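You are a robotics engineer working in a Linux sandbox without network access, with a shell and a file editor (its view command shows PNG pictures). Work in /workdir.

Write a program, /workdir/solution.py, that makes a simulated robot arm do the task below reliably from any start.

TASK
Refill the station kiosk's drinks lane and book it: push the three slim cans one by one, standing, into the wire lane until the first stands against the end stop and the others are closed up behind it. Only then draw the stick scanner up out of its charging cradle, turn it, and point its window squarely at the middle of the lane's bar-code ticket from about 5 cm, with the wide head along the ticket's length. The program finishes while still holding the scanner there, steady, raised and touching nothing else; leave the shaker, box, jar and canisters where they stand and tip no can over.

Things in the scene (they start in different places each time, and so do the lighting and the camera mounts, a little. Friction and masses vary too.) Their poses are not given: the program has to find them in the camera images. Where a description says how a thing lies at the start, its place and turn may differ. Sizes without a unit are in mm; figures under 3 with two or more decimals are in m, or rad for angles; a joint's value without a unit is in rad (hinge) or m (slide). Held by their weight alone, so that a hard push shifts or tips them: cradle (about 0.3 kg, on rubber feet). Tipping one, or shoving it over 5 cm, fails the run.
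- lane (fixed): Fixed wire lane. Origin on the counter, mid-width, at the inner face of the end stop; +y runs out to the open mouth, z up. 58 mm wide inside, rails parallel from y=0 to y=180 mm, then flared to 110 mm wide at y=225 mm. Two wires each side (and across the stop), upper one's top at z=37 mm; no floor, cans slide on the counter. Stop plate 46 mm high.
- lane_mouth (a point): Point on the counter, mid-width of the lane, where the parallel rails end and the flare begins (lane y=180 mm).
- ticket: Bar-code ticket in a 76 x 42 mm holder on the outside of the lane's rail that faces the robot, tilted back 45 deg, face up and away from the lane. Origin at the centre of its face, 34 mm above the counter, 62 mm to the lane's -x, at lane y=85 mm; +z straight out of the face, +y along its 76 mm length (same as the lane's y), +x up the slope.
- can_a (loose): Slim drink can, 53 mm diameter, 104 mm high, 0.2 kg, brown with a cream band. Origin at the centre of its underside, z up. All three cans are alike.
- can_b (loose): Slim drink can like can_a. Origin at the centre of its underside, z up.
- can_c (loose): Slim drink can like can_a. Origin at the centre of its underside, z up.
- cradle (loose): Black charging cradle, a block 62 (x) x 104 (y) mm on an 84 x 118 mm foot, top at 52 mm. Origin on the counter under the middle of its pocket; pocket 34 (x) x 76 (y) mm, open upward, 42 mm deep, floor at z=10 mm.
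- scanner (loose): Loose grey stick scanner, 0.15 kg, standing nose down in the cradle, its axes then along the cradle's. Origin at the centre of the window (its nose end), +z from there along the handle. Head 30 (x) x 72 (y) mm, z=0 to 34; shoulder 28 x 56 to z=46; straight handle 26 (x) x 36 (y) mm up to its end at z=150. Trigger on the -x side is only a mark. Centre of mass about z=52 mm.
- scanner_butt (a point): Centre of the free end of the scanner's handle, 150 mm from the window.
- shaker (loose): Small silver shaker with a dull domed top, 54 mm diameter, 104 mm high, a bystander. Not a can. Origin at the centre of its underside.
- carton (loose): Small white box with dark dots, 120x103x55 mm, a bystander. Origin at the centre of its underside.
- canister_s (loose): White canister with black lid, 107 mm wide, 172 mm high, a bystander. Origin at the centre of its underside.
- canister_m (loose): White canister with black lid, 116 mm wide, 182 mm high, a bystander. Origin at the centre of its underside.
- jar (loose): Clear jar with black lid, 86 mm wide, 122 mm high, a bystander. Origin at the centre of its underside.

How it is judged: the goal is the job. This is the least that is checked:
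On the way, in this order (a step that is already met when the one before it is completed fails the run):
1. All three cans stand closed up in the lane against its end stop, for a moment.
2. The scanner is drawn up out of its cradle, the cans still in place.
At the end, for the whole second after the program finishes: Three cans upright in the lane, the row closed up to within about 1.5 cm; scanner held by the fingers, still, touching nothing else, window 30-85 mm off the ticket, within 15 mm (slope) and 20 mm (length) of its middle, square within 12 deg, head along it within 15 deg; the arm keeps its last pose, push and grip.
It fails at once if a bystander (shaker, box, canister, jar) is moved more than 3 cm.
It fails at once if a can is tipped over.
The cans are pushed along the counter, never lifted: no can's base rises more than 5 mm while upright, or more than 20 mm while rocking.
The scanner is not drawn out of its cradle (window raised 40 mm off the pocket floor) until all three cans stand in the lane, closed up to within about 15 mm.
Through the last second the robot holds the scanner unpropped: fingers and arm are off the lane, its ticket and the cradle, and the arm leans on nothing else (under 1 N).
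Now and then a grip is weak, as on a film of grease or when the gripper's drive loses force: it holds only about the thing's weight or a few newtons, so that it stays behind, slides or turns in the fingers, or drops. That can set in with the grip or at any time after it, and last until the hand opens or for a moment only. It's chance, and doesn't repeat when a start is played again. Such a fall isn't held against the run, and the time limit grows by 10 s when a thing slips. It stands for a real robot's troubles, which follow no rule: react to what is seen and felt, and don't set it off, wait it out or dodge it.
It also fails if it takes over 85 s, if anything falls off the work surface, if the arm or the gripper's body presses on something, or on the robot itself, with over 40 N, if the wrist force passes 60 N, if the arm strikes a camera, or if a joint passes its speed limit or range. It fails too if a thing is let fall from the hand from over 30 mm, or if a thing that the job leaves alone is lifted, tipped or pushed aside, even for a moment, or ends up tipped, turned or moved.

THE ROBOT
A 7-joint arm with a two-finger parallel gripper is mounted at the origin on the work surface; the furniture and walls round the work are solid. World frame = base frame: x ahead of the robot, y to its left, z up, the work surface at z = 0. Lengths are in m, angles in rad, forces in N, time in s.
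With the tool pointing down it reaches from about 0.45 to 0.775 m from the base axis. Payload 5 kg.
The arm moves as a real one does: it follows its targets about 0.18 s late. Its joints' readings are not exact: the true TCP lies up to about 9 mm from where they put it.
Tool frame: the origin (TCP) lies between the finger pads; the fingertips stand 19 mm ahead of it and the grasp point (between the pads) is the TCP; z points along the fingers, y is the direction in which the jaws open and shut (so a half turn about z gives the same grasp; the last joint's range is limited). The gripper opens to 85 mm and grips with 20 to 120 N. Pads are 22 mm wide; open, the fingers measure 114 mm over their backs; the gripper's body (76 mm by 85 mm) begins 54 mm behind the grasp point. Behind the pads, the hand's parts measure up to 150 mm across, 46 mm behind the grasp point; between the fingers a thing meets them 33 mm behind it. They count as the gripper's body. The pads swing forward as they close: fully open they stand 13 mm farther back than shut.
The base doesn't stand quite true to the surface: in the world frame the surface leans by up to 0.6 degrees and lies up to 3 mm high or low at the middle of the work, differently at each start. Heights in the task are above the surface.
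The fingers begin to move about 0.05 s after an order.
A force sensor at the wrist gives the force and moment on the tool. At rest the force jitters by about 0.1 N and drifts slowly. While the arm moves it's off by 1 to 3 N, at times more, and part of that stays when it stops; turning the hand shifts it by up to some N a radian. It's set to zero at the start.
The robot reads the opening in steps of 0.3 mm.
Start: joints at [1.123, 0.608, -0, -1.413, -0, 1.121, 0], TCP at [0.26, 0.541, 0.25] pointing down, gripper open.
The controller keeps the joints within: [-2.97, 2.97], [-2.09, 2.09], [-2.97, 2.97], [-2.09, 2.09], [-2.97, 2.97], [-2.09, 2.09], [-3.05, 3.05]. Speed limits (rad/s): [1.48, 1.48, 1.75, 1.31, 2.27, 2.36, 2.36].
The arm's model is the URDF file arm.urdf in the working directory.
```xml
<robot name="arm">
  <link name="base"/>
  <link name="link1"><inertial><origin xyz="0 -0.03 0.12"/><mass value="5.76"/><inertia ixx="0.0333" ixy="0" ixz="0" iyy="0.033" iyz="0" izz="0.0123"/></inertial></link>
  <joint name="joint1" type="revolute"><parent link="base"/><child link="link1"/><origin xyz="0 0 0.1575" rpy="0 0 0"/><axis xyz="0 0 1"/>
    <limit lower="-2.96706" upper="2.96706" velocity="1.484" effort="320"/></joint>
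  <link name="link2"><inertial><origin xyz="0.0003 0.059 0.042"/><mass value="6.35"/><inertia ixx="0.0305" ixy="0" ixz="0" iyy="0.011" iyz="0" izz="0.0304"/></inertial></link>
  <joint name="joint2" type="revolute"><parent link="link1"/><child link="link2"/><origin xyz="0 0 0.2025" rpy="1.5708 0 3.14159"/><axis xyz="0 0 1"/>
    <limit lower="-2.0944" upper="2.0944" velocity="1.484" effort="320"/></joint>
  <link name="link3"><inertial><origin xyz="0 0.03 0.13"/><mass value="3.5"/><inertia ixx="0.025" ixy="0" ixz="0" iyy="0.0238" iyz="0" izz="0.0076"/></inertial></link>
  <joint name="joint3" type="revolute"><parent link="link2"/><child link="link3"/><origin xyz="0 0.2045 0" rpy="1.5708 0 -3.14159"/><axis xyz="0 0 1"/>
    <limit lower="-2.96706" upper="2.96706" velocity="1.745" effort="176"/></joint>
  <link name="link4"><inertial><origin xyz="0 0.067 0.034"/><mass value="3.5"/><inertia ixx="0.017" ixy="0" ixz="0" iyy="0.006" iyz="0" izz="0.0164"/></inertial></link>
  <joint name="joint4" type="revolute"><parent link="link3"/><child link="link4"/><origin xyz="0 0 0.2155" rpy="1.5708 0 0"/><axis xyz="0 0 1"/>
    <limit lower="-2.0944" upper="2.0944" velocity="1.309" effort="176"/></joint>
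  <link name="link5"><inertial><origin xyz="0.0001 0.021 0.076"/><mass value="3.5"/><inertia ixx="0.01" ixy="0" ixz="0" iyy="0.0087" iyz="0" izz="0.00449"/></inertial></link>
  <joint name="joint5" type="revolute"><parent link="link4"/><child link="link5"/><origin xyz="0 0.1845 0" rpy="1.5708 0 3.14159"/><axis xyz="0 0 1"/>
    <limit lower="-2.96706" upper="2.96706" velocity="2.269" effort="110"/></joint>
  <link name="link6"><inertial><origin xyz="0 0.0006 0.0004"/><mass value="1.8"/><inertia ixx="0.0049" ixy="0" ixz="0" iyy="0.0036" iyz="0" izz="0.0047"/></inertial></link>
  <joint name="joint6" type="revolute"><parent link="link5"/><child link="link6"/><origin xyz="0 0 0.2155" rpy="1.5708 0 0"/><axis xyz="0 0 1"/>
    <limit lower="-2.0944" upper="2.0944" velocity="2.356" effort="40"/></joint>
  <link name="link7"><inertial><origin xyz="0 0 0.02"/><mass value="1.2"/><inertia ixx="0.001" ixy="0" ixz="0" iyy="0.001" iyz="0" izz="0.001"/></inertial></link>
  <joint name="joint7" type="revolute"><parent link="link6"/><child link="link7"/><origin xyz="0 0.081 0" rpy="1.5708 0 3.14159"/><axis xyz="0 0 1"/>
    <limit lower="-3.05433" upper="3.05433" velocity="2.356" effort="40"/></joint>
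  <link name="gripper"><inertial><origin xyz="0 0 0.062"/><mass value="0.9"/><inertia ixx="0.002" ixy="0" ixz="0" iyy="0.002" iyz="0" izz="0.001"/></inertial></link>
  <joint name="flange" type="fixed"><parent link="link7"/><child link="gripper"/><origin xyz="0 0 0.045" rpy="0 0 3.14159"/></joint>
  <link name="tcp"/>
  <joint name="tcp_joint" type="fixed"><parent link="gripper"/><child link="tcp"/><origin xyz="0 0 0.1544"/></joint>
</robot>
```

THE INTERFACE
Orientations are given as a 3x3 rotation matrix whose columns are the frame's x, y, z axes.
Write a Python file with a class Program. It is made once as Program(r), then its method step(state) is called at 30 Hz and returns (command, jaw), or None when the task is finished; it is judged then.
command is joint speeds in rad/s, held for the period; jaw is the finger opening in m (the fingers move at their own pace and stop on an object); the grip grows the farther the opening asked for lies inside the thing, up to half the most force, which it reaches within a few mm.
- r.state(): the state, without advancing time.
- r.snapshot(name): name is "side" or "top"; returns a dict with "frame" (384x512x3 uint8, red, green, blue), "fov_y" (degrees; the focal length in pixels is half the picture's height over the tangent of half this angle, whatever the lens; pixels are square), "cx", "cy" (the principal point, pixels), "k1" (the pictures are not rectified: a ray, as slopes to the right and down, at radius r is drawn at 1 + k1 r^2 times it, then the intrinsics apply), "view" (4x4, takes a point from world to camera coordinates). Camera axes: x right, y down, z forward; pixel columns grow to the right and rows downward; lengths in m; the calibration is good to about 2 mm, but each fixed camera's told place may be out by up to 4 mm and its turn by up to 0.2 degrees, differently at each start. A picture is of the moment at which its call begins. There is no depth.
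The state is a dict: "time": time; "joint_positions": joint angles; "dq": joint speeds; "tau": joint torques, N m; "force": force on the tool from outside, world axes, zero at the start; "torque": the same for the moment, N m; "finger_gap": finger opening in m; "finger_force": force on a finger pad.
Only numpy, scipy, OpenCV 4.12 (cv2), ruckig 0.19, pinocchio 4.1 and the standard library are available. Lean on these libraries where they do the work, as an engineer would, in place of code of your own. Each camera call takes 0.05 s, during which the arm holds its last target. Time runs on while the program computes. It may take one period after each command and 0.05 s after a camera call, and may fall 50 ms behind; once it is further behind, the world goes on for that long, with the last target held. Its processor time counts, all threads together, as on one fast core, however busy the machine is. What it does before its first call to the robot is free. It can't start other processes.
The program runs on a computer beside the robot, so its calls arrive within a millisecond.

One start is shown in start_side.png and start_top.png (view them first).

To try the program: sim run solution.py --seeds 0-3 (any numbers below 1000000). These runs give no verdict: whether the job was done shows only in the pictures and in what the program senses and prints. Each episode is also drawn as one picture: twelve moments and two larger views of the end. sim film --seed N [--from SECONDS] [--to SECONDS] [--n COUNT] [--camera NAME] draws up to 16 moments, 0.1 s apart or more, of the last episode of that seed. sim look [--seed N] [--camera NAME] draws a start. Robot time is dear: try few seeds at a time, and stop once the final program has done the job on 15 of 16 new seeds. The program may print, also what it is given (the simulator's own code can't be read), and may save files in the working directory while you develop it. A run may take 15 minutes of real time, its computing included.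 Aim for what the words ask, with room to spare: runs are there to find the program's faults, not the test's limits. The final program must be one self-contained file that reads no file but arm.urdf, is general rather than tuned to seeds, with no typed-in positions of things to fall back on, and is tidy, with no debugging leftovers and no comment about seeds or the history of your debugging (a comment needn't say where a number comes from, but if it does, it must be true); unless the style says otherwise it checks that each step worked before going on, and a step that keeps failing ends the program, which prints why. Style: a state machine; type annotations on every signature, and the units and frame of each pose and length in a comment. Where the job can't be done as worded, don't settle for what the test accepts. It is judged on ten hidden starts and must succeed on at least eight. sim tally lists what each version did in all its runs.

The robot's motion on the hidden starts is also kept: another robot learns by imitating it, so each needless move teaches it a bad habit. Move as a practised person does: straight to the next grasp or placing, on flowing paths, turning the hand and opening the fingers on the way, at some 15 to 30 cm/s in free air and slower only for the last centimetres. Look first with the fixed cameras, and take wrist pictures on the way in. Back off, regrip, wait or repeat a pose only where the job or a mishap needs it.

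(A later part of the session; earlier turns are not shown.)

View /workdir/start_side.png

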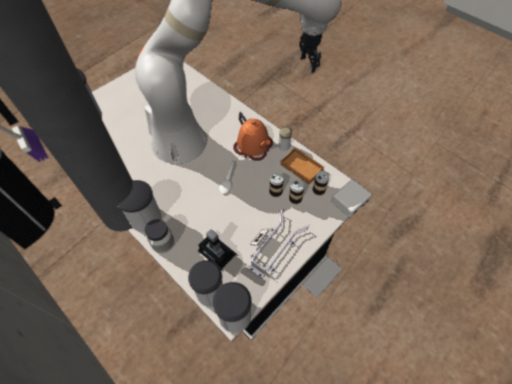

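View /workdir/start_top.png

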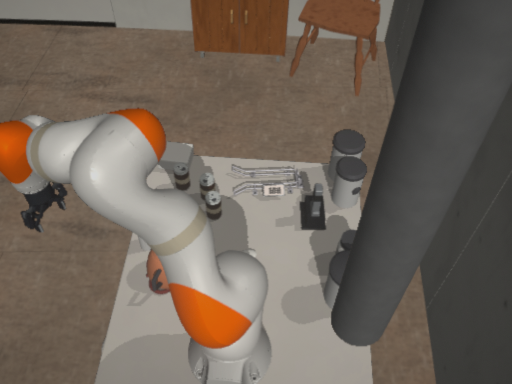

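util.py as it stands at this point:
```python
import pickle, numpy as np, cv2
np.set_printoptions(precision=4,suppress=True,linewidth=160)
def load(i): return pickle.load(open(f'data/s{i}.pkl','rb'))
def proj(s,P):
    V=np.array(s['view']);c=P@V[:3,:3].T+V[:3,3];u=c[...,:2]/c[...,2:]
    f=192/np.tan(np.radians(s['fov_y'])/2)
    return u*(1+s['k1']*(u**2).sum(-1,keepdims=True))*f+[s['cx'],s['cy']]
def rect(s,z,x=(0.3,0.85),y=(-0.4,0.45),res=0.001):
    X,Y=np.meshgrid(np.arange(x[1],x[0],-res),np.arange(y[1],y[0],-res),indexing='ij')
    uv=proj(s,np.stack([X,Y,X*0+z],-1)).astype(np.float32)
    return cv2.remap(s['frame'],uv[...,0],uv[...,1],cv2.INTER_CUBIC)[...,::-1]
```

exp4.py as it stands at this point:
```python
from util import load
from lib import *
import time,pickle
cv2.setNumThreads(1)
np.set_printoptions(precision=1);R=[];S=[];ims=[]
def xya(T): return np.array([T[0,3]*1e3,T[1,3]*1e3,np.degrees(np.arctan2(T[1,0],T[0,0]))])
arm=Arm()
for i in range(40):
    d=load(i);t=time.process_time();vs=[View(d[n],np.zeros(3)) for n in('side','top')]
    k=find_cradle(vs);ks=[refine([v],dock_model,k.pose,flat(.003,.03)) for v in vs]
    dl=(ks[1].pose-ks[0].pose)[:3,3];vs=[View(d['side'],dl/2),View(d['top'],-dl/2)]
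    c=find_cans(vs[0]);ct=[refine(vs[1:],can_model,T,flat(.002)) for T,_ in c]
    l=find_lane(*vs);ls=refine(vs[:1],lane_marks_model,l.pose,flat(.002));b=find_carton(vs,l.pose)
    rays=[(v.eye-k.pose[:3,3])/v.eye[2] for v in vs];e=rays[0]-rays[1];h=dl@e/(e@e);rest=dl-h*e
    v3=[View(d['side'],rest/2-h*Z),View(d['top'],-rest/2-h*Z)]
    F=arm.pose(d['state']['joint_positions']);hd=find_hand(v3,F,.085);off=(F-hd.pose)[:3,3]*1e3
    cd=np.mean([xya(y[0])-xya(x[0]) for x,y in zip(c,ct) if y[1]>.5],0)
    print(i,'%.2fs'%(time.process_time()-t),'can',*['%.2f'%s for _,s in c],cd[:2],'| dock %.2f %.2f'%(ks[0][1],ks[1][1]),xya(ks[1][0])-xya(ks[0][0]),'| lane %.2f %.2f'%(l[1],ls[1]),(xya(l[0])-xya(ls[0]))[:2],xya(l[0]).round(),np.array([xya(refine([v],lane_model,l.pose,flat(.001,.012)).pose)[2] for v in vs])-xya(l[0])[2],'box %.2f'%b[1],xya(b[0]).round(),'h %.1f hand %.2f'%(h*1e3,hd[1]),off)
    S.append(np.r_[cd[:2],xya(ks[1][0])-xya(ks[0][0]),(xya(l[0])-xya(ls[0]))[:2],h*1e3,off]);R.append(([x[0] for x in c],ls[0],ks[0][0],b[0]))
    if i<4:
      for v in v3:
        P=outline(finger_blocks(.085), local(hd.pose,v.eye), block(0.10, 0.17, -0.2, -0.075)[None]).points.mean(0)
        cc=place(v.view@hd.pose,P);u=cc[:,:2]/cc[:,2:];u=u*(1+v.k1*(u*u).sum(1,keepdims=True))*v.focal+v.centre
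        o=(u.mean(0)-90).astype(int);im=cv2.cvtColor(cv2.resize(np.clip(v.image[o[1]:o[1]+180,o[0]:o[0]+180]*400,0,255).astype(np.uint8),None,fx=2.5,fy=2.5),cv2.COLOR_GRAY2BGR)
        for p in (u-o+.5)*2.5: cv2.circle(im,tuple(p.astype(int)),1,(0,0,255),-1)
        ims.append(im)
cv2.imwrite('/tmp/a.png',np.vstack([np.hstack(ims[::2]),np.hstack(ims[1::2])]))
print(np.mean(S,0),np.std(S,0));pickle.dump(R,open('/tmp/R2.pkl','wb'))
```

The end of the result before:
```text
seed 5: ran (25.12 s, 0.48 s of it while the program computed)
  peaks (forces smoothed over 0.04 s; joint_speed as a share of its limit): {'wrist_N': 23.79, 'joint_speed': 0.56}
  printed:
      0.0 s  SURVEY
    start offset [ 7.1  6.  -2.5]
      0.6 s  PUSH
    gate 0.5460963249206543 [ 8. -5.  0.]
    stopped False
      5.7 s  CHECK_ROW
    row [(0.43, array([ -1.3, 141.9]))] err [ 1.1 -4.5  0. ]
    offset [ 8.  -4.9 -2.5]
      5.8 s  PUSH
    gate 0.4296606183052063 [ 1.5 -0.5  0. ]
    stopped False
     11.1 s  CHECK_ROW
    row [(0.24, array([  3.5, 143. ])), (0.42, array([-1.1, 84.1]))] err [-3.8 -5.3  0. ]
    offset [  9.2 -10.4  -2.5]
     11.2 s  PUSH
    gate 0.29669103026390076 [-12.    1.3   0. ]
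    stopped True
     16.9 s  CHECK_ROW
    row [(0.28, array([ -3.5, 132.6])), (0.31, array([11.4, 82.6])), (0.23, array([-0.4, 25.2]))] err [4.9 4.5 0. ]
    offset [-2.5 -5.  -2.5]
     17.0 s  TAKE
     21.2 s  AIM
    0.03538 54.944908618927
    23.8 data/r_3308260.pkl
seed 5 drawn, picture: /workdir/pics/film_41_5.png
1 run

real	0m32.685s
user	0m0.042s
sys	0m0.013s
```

View /workdir/pics/film_41_5.png

```bash
cd /workdir; cat > show.py <<'E'
import sys
from util import *
from lib import *
d=pickle.load(open(f'data/run{sys.argv[1]}.pkl','rb'));arm=Arm();ims=[]
for n,st,s,_ in d['shots'][2:]:
    T=arm.pose(st['joint_positions']);c=np.clip(proj(s,T[:3,3]-[0,0,.04]).astype(int),40,[470,340])
    im=cv2.resize(s['frame'][c[1]-40:c[1]+40,c[0]-40:c[0]+40,::-1],None,fx=5,fy=5,interpolation=cv2.INTER_CUBIC);cv2.putText(im,'%s %.1f'%(n,st['time']),(5,20),0,.6,(0,0,255));ims.append(im)
while len(ims)%5: ims.append(ims[0]*0)
cv2.imwrite('/tmp/a.png',np.vstack([np.hstack(ims[j:j+5]) for j in range(0,len(ims),5)]))
if len(sys.argv)>2:
  a,b,k=float(sys.argv[2]),float(sys.argv[3]),int(sys.argv[4]);L=d['lane'];np.set_printoptions(precision=1)
  for st,q,c in d['log'][::k]:
    if a<=st['time']<=b:
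        T=arm.pose(st['joint_positions']);print('%.2f'%st['time'],local(L,T[:3,3])*1e3,((arm.pose(q)-T)[:3,3]@L[:3,:3])*1e3,'F',st['force']@L[:3,:3],'M',(st['torque']@L[:3,:3]*1e3).round(),'%.1f %.0f'%(st['finger_gap']*1e3,st['finger_force']))
E
python show.py 5 2.5 24 5
```

View /tmp/a.png

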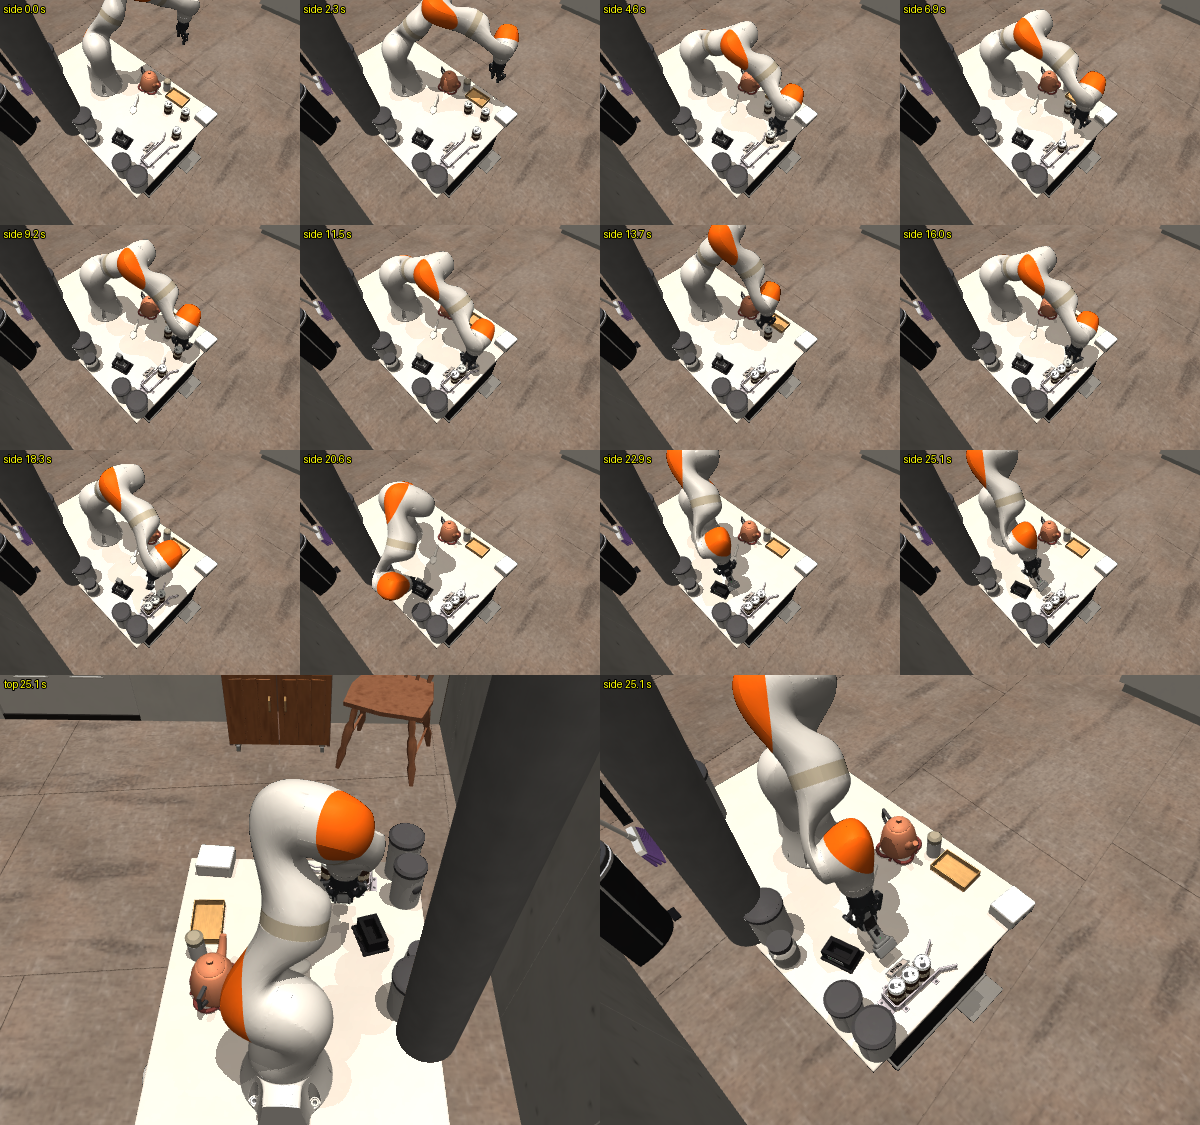

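```text
2.58 [-87.3 506.1 210.9] [ 28.4 -47.4 -14.1] F [ 1.5 -0.   1.4] M [ -2. -11.  -2.] 40.0 0
2.75 [-63.7 467.6 199.4] [ 24.8 -49.  -15.5] F [ 0.3  0.1 -0.2] M [-3. -4.  8.] 40.0 0
2.92 [-43.1 427.7 186.7] [ 21.2 -50.2 -16.8] F [ 1.3 -0.6 -0.4] M [-12. -20.   7.] 40.0 0
3.08 [-25.4 386.9 173. ] [ 17.3 -50.4 -18.1] F [-0.3  0.1 -0.2] M [ -5. -15.   2.] 40.0 0
3.25 [-11.1 346.5 158.1] [ 10.5 -35.  -23. ] F [ 0.2 -0.8  2.5] M [-77. -16. -17.] 40.0 0
3.42 [ -2.5 318.8 139.1] [  2.9 -10.4 -29.6] F [-1.1 -2.2  0.3] M [-97. -37.   7.] 40.0 0
3.58 [  0.  310.  115.1] [  0.3  -4.1 -25.9] F [ 0.2 -0.9 -0.5] M [-57. -32.  19.] 40.0 0
3.75 [  0.2 306.4  94.7] [  0.1  -8.7 -10.1] F [ 0.4 -0.4 -1.2] M [-28.  -8.  -8.] 40.0 0
3.92 [  0.3 299.1  86.4] [  0.1 -12.4  -2.4] F [ 0.2 -0.5 -1.2] M [-28. -30.  11.] 40.0 0
4.08 [  0.4 288.8  84.3] [  0.  -15.4  -2.1] F [1.2 0.3 0.9] M [139. -80.  20.] 40.0 0
4.25 [  0.1 276.3  82.2] [  0.2 -15.4  -4.8] F [1.1 1.3 1.6] M [218. -78.  27.] 40.0 0
4.42 [  0.1 263.9  78. ] [  0.1 -14.5  -7.3] F [0.9 2.3 3.4] M [361.  -2.  12.] 38.1 2
4.63 [  0.4 250.   70.9] [  3.7 -12.5  -6.1] F [0.3 2.1 2.4] M [354.  68.  -3.] 32.0 2
4.80 [  3.4 239.9  66.2] [  3.8 -15.   -3.8] F [-0.7  1.1 -0.2] M [397.  35. -19.] 26.8 1
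4.97 [  6.4 227.7  63.1] [  1.6 -16.1  -0.9] F [-0.8  1.6  0.2] M [398.  15.   4.] 25.9 0
5.13 [  7.8 214.6  62.5] [  0.4 -16.3  -0.2] F [0.8 0.9 1.4] M [378.  -3.  12.] 25.9 0
5.30 [  8.2 201.3  62.3] [  0.  -16.1  -0.1] F [ 0.7  0.2 -0. ] M [413. -26.  22.] 25.9 0
5.47 [  8.3 188.3  62.3] [ -0.1 -11.7  -0.1] F [ 0.3  0.8 -0.3] M [376. -25.  -1.] 25.9 0
5.63 [  8.3 179.   62.3] [-0.  -3.7 -0. ] F [-0.2 -0.3  0.1] M [356. -18.  10.] 25.9 0
5.90 [  8.3 175.5  62.3] [ 0.6 -1.9  0.1] F [0.2 0.4 0.5] M [379. -30.   3.] 25.9 0
6.07 [  8.7 174.3  62.5] [0.9 2.9 6.2] F [ 0.3 -0.2 -0.6] M [390.  -6.  -1.] 25.9 0
6.23 [  9.3 176.8  68.5] [ 0.5  8.9 28.2] F [-0.5 -0.6 -1.8] M [286. -43.  26.] 25.9 0
6.40 [  9.7 183.8  92. ] [-0.8 10.8 42.7] F [ 0.   0.  -1.8] M [318.  -8.  -7.] 27.1 0
6.57 [  9.2 193.8 125.7] [-5.3 35.1 24.9] F [ 1.2 -2.3  0.7] M [182. -25.   0.] 34.8 0
6.73 [  5.1 222.7 145.7] [-9.7 51.6  9.5] F [-0.5 -1.8  2.2] M [190.  -9.  13.] 40.0 0
6.90 [ -2.5 264.8 153.4] [-13.3  54.6   3.6] F [ 0.7 -0.  -1.7] M [199. -10.  17.] 40.0 0
7.07 [-13.  309.5 156.2] [-16.6  54.3  -0.6] F [-0.2 -0.9  0.5] M [149. -14.  14.] 40.0 0
7.23 [-26.2 354.  155.5] [-19.7  53.   -4.3] F [ 0.3 -0.6  0.8] M [114.   8.  -0.] 40.0 0
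7.40 [-41.9 397.3 151.7] [-18.3  42.9 -11. ] F [ 0.7 -2.5  1.3] M [70.  5. -2.] 40.0 0
7.57 [-56.1 431.4 142.2] [ -7.8  16.8 -24.2] F [-0.8  0.6  1.1] M [60. 24. 22.] 40.0 0
7.73 [-62.2 445.1 122.5] [ -1.4   2.1 -28.3] F [ 0.2  0.8 -0.1] M [28. 34. -1.] 40.0 0
7.90 [-63.2 446.6 100. ] [  1.9  -5.5 -15. ] F [ 1.   0.7 -0.8] M [-3. 19.  8.] 40.0 0
8.07 [-61.8 442.1  88. ] [  4.  -10.7  -3.4] F [ 0.5  0.  -0.6] M [-12.  10.  -2.] 40.0 0
8.23 [-58.4 433.2  85.2] [  5.7 -15.5  -0.6] F [0.6 1.3 0.1] M [151. -48.  14.] 40.0 0
8.40 [-53.6 420.4  84.8] [  7.9 -21.7  -0.2] F [-0.3  1.3  0.2] M [151.  17.  -4.] 40.0 1
8.57 [-47.1 402.8  84.7] [  8.7 -24.4  -0.1] F [0.8 1.9 0. ] M [118.  23.   2.] 40.0 0
8.73 [-39.9 382.9  84.6] [  8.7 -24.9   0. ] F [ 1.5  0.3 -0.5] M [78. 29.  0.] 40.0 0
8.90 [-32.7 362.6  84.6] [  8.5 -25.1   0. ] F [ 0.4  0.5 -0. ] M [66. 15. 15.] 40.0 0
9.07 [-25.7 342.2  84.6] [  8.2 -25.2   0. ] F [-0.3 -0.  -0.4] M [52. -9. 10.] 40.0 0
9.23 [-18.9 321.6  84.6] [  7.7 -24.7  -0.1] F [-0.6  0.1 -0.4] M [49. 10. 13.] 40.0 0
9.40 [-12.6 301.5  84.5] [  6.6 -22.1  -0.7] F [ 0.4  0.3 -1.4] M [ 46. -15.   5.] 40.0 0
9.57 [ -7.3 283.3  83.7] [  5.5 -18.1  -2.1] F [ 0.2 -0.6  0.5] M [96. 12. -2.] 40.0 0
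9.73 [ -3.2 268.5  81.5] [  4.7 -14.9  -5.4] F [0.9 1.  2.3] M [250.  37.  -0.] 39.6 1
9.90 [  0.6 256.4  77. ] [  4.4 -13.9  -7.5] F [-0.8  2.7  4.3] M [318.  82.  -7.] 36.9 2
10.07 [  4.2 245.3  71. ] [  4.2 -14.1  -6.9] F [-0.3  0.9  2.2] M [352.  36. -13.] 30.8 1
10.23 [  7.6 233.8  65.5] [  2.1 -15.3  -3.2] F [0.8 0.7 0.5] M [377. -14.   3.] 26.5 1
10.40 [  9.4 221.4  62.9] [  0.4 -16.2  -0.7] F [-0.4  1.7  1.8] M [490. -29. -11.] 25.9 1
10.57 [  9.9 208.2  62.4] [ -0.1 -16.4  -0.2] F [-0.2  1.5  2.2] M [449. -22.   3.] 25.9 1
10.73 [  9.9 195.   62.4] [ -0.1 -16.   -0.1] F [0.5 2.  2.3] M [460.  13.  12.] 25.9 1
10.90 [  9.9 182.2  62.3] [ -0.1 -10.6  -0.1] F [-0.7  0.9  1.5] M [435.  -5.   6.] 25.9 1
11.07 [  9.9 173.9  62.3] [-0.1 -3.  -0.1] F [0.6 1.1 1.4] M [448. -30.  19.] 25.9 1
11.33 [  9.8 171.1  62.3] [-2.9 -2.5  0.4] F [0.8 1.4 1. ] M [513. -47.  12.] 25.9 1
11.50 [  7.4 169.5  62.9] [-5.4  4.5  9.3] F [ 0.3  0.3 -1.5] M [441. -63.  21.] 25.9 0
11.67 [  2.9 173.1  71.6] [-4.3  8.1 33.2] F [ 0.4  0.1 -0.9] M [298.  10.  21.] 25.9 0
11.83 [ -0.6 179.7  98.7] [-8.  12.4 40.9] F [ 0.3 -0.9  0.3] M [305. -29.  14.] 27.8 0
12.00 [ -7.4 190.9 131.1] [-22.9  33.7  20.3] F [ 1.5 -1.7  0.9] M [193. -66.  20.] 36.3 0
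12.17 [-25.8 218.7 147.6] [-33.1  42.4   7.7] F [ 0.9 -0.5  1.6] M [197. -44.  22.] 40.0 0
12.33 [-52.5 253.6 154. ] [-38.5  41.1   3.1] F [-1.2  1.3  1.9] M [179. -15.   5.] 40.0 0
12.50 [-83.6 287.6 156.4] [-42.6  37.5  -0.4] F [ 0.4 -0.1  0.5] M [147.  -3.  17.] 40.0 0
12.67 [-118.1  318.7  155.9] [-46.1  33.   -3.6] F [ 0.7 -1.8 -0.5] M [ 91. -42.  25.] 40.0 0
12.83 [-155.4  346.2  152.9] [-44.5  26.   -8.2] F [ 1.2  0.3 -0.3] M [47. -8.  9.] 40.0 0
13.00 [-190.4  367.4  145.5] [-23.3  11.8 -20.6] F [-2.9 -0.3  0.3] M [40. 76.  6.] 40.0 0
13.17 [-208.8  377.1  128.4] [ -5.1   2.2 -28.7] F [-1.7  1.2 -0.9] M [-16.  37.  11.] 40.0 0
13.33 [-212.7  378.9  105.5] [  3.   -2.1 -19.6] F [-0.3  0.9 -0.6] M [-17.   8.   1.] 40.0 0
13.50 [-210.1  377.2   90.1] [ 9.5 -5.5 -5.5] F [-0.4 -0.1 -0.7] M [-15.  23. -22.] 40.0 0
13.67 [-202.2  372.6   85.6] [14.9 -8.4 -0.9] F [-3.1  1.   1.4] M [277. 299.  29.] 40.0 1
13.83 [-189.8  365.7   84.8] [ 20.2 -11.7  -0.1] F [-0.9 -0.1  0.8] M [60. 86. 20.] 40.0 0
14.00 [-173.2  356.3   84.7] [ 22.2 -13.3  -0. ] F [-0.2  0.5  1.2] M [63. 49. -5.] 40.0 0
14.17 [-155.   345.7   84.6] [ 22.5 -14.   -0. ] F [-1.6  0.5  1.1] M [74. 33. 12.] 40.0 0
14.33 [-136.6  334.4   84.6] [ 22.2 -14.4   0. ] F [-0.1  0.2  0.4] M [ 35. 104. -29.] 40.0 0
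14.50 [-118.4  322.7   84.6] [ 21.9 -15.    0. ] F [-0.5 -0.2  0.2] M [  4.  57. -15.] 40.0 0
14.67 [-100.4  310.6   84.6] [ 21.4 -15.6   0. ] F [-0.5  0.2 -0. ] M [ 17.  70. -13.] 40.0 0
14.83 [-82.9 298.   84.6] [ 20.7 -16.3   0. ] F [-0.1 -0.8  0.6] M [29. 24. -7.] 40.0 0
15.00 [-66.  284.8  84.5] [ 18.8 -15.9  -0.3] F [ 1.2  0.8 -0.3] M [26. 21. 24.] 40.0 0
15.17 [-50.7 271.7  84.1] [ 15.5 -13.7  -1.4] F [-0.4 -0.5  0.4] M [42. 62. -2.] 40.0 0
15.33 [-38.4 260.1  82.6] [ 12.6 -11.2  -3.8] F [ 0.2  0.3 -0.3] M [161.  83.  20.] 40.0 0
15.50 [-28.5 250.8  79.2] [ 11.1 -10.2  -6.5] F [-1.7  0.2  1.7] M [234. 156.  12.] 38.7 1
15.67 [-19.5 242.6  73.9] [ 10.4 -10.7  -6.9] F [-0.7  0.2  2.4] M [316. 138. -11.] 34.2 2
15.83 [-10.8 234.1  68.4] [  7.4 -12.5  -5.4] F [3.6 3.6 5.6] M [ 849. -543.  252.] 28.7 3
16.00 [ -3.5 225.   65. ] [  1.2 -16.1  -2.7] F [7.7 7.9 9.3] M [ 1243. -1357.   549.] 26.2 4
16.17 [ -2.6 211.8  62.7] [  0.3 -16.3  -0.4] F [1.  1.6 1.5] M [ 538. -184.   76.] 25.9 1
16.33 [ -2.1 198.6  62.4] [ -0.2 -16.4  -0.2] F [0.6 2.  2.8] M [ 549. -181.  110.] 25.9 1
16.50 [ -2.  185.4  62.4] [ -0.3 -15.4  -0.2] F [1.  2.3 2.3] M [ 558. -183.   84.] 25.9 1
16.67 [ -2.1 173.2  62.3] [-0.2 -9.1 -0.1] F [0.6 1.6 1.7] M [ 565. -172.   54.] 25.9 1
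16.83 [ -1.8 166.8  62.4] [-0.5 -4.9 -0.1] F [ 2.4 16.5  4.9] M [3386. -554.  389.] 25.9 9
17.05 [ -1.2 166.7  62.5] [-0.4  1.7  0.1] F [ 3.4 14.1  2.7] M [2987. -713.  422.] 25.9 7
17.22 [ -1.4 168.5  62.9] [-0.5  7.6  6.3] F [ 2.   1.5 -0.9] M [ 714. -308.  112.] 25.9 1
17.38 [ -2.  174.6  68.9] [-0.3 10.2 29. ] F [-0.1 -0.1 -0.5] M [296. -21.  15.] 25.9 0
17.55 [ -2.2 182.4  93. ] [-4.1 -1.9 43.6] F [-0.4 -0.1  0.4] M [331. -32.   9.] 27.8 0
17.72 [ -5.9 179.9 127.5] [-17.8 -22.7  28.6] F [1.1 1.2 0. ] M [342. -80.  46.] 43.6 0
17.88 [-20.4 160.9 150.6] [-26.  -31.6  16.3] F [ 1.1 -0.4 -0.9] M [280. -89.  26.] 67.1 0
18.05 [-41.6 134.6 163.8] [-27.6 -29.8  12.8] F [1.6 1.6 1.5] M [ 212. -173.   19.] 69.8 0
18.22 [-64.1 109.8 174.1] [-27.1 -26.4  11. ] F [-0.8 -1.1  0.1] M [ 183. -242.   -4.] 69.8 0
18.38 [-86.3  87.8 182.8] [-25.9 -23.    9.5] F [0.5 0.  0.9] M [ 102. -316.   25.] 69.8 0
18.55 [-107.6   68.7  190.3] [-24.2 -20.    7.8] F [ 2.4  0.2 -1.7] M [  37. -368.    2.] 69.8 0
18.72 [-127.5   52.   196.4] [-22.2 -17.6   6. ] F [ 1.1 -0.3  0.1] M [ -45. -418.   -1.] 69.8 0
18.88 [-145.8   37.4  201.1] [-19.8 -15.8   4.2] F [-0.6  0.4  1.1] M [-128. -435.  -54.] 69.8 0
19.05 [-162.2   24.3  204.3] [-17.3 -14.7   2.5] F [ 0.2  0.2 -0.3] M [-229. -428.  -15.] 69.8 0
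19.22 [-176.6   12.3  206.1] [-14.9 -14.2   0.7] F [ 1.8 -0.7  0.1] M [-363. -418.  -42.] 69.8 0
19.38 [-189.     0.7  206.4] [-12.5 -14.4  -1. ] F [ 1.1 -1.   0.4] M [-435. -372.  -13.] 69.8 0
19.55 [-199.3  -10.9  205.3] [ -9.8 -13.3  -4.8] F [ 1.4  0.1 -0.2] M [-536. -343.  -51.] 69.8 0
19.72 [-207.4  -21.3  200.6] [ -5.5  -4.1 -18.3] F [-0.4 -0.3  0.4] M [-624. -228.  -19.] 70.1 0
19.88 [-211.8  -24.6  185.3] [ -2.7   3.7 -28.9] F [ 0.6 -0.9 -0.1] M [-661. -204.  -22.] 70.1 0
20.05 [-213.9  -21.7  161.8] [ -1.9   4.8 -27.6] F [-0.4 -1.1  0.2] M [-652. -214.  -44.] 70.1 0
20.22 [-215.3  -17.9  139.9] [ -0.9   2.3 -13. ] F [ 0.4 -0.7 -1.3] M [-690. -237.  -37.] 70.1 0
20.38 [-216.   -16.   129.5] [-0.2  0.4 -2.8] F [ 0.8 -0.6 -0.7] M [-662. -207.  -42.] 70.1 0
20.65 [-216.2  -15.6  127. ] [-0.   0.  -0.2] F [ 0.8 -0.9 -0.1] M [-647. -225.  -63.] 59.5 0
20.82 [-216.   -15.5  126.9] [-0.2 -0.1 -0.1] F [-6.5 -2.1 -1.6] M [-1298.   863.   523.] 35.4 54
20.98 [-216.3  -15.7  126.7] [0.  0.1 0. ] F [ 0.1 -1.1 -0.9] M [-858. -110.   20.] 35.4 55
21.15 [-216.2  -15.7  126.8] [0. 0. 0.] F [-0.1 -1.3 -0.7] M [-849. -103.   41.] 35.4 55
21.32 [-216.3  -15.6  126.7] [0.1 0.  1.7] F [ 0.2 -1.2 -1.2] M [-858. -112.   43.] 35.4 55
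21.48 [-216.3  -15.7  128.7] [ 0.   0.  14.8] F [ 0.1 -0.8 -2.6] M [-928. -173.    9.] 35.4 55
21.65 [-216.3  -15.6  141.1] [ 0.1 -0.  28.3] F [-0.9 -1.4 -3.2] M [-1086.    30.   108.] 35.4 55
21.82 [-216.1  -15.7  164.1] [-0.2  0.3 31.4] F [ 1.  -0.4 -2. ] M [-1037.     7.    85.] 35.4 55
21.98 [-216.3  -15.3  189.3] [-2.3  4.4 23.3] F [ 0.8 -1.8 -1.8] M [-859. -274.  -52.] 35.4 55
22.15 [-218.2  -11.6  207.4] [-2.7 10.7  8. ] F [ 1.2 -1.  -0.3] M [-776. -264.  -53.] 35.4 55
22.32 [-220.8   -3.1  213.3] [ 1.3 14.  -2.4] F [ 0.8 -0.4 -1.2] M [-608. -232.  -41.] 35.4 55
22.48 [-220.1    8.1  210.4] [ 6.4 16.5 -9.7] F [ 0.1 -0.9 -0.3] M [-462. -176.  -18.] 35.4 55
22.65 [-215.3   21.1  201.6] [ 10.8  19.7 -15.2] F [ 0.9 -0.4  0.1] M [-333. -117.  -23.] 35.4 55
22.82 [-206.8   36.7  188.2] [ 13.7  23.8 -19.1] F [ 0.2 -0.4 -0.8] M [-212.   -3.   10.] 35.4 55
22.98 [-195.8   55.2  171.8] [ 11.7  21.4 -16.3] F [ 0.3  1.  -2.5] M [-93.  99.  -8.] 35.4 55
23.15 [-186.9   71.6  158.6] [ 4.5  8.2 -5.7] F [-0.8  1.4 -2.8] M [  4. 203.  11.] 35.4 55
23.32 [-183.3   78.3  153.8] [ 1.   1.6 -1. ] F [-0.6  0.7 -2.1] M [-32. 272.   1.] 35.4 55
23.48 [-182.6   79.6  153. ] [ 0.2  0.2 -0.1] F [ 0.1 -0.1 -1.3] M [-34. 293.  -3.] 35.4 55
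23.75 [-182.4   79.9  152.8] [0.1 0.  0. ] F [ 0.1 -0.5 -1.5] M [-59. 284.  -5.] 35.4 55
```

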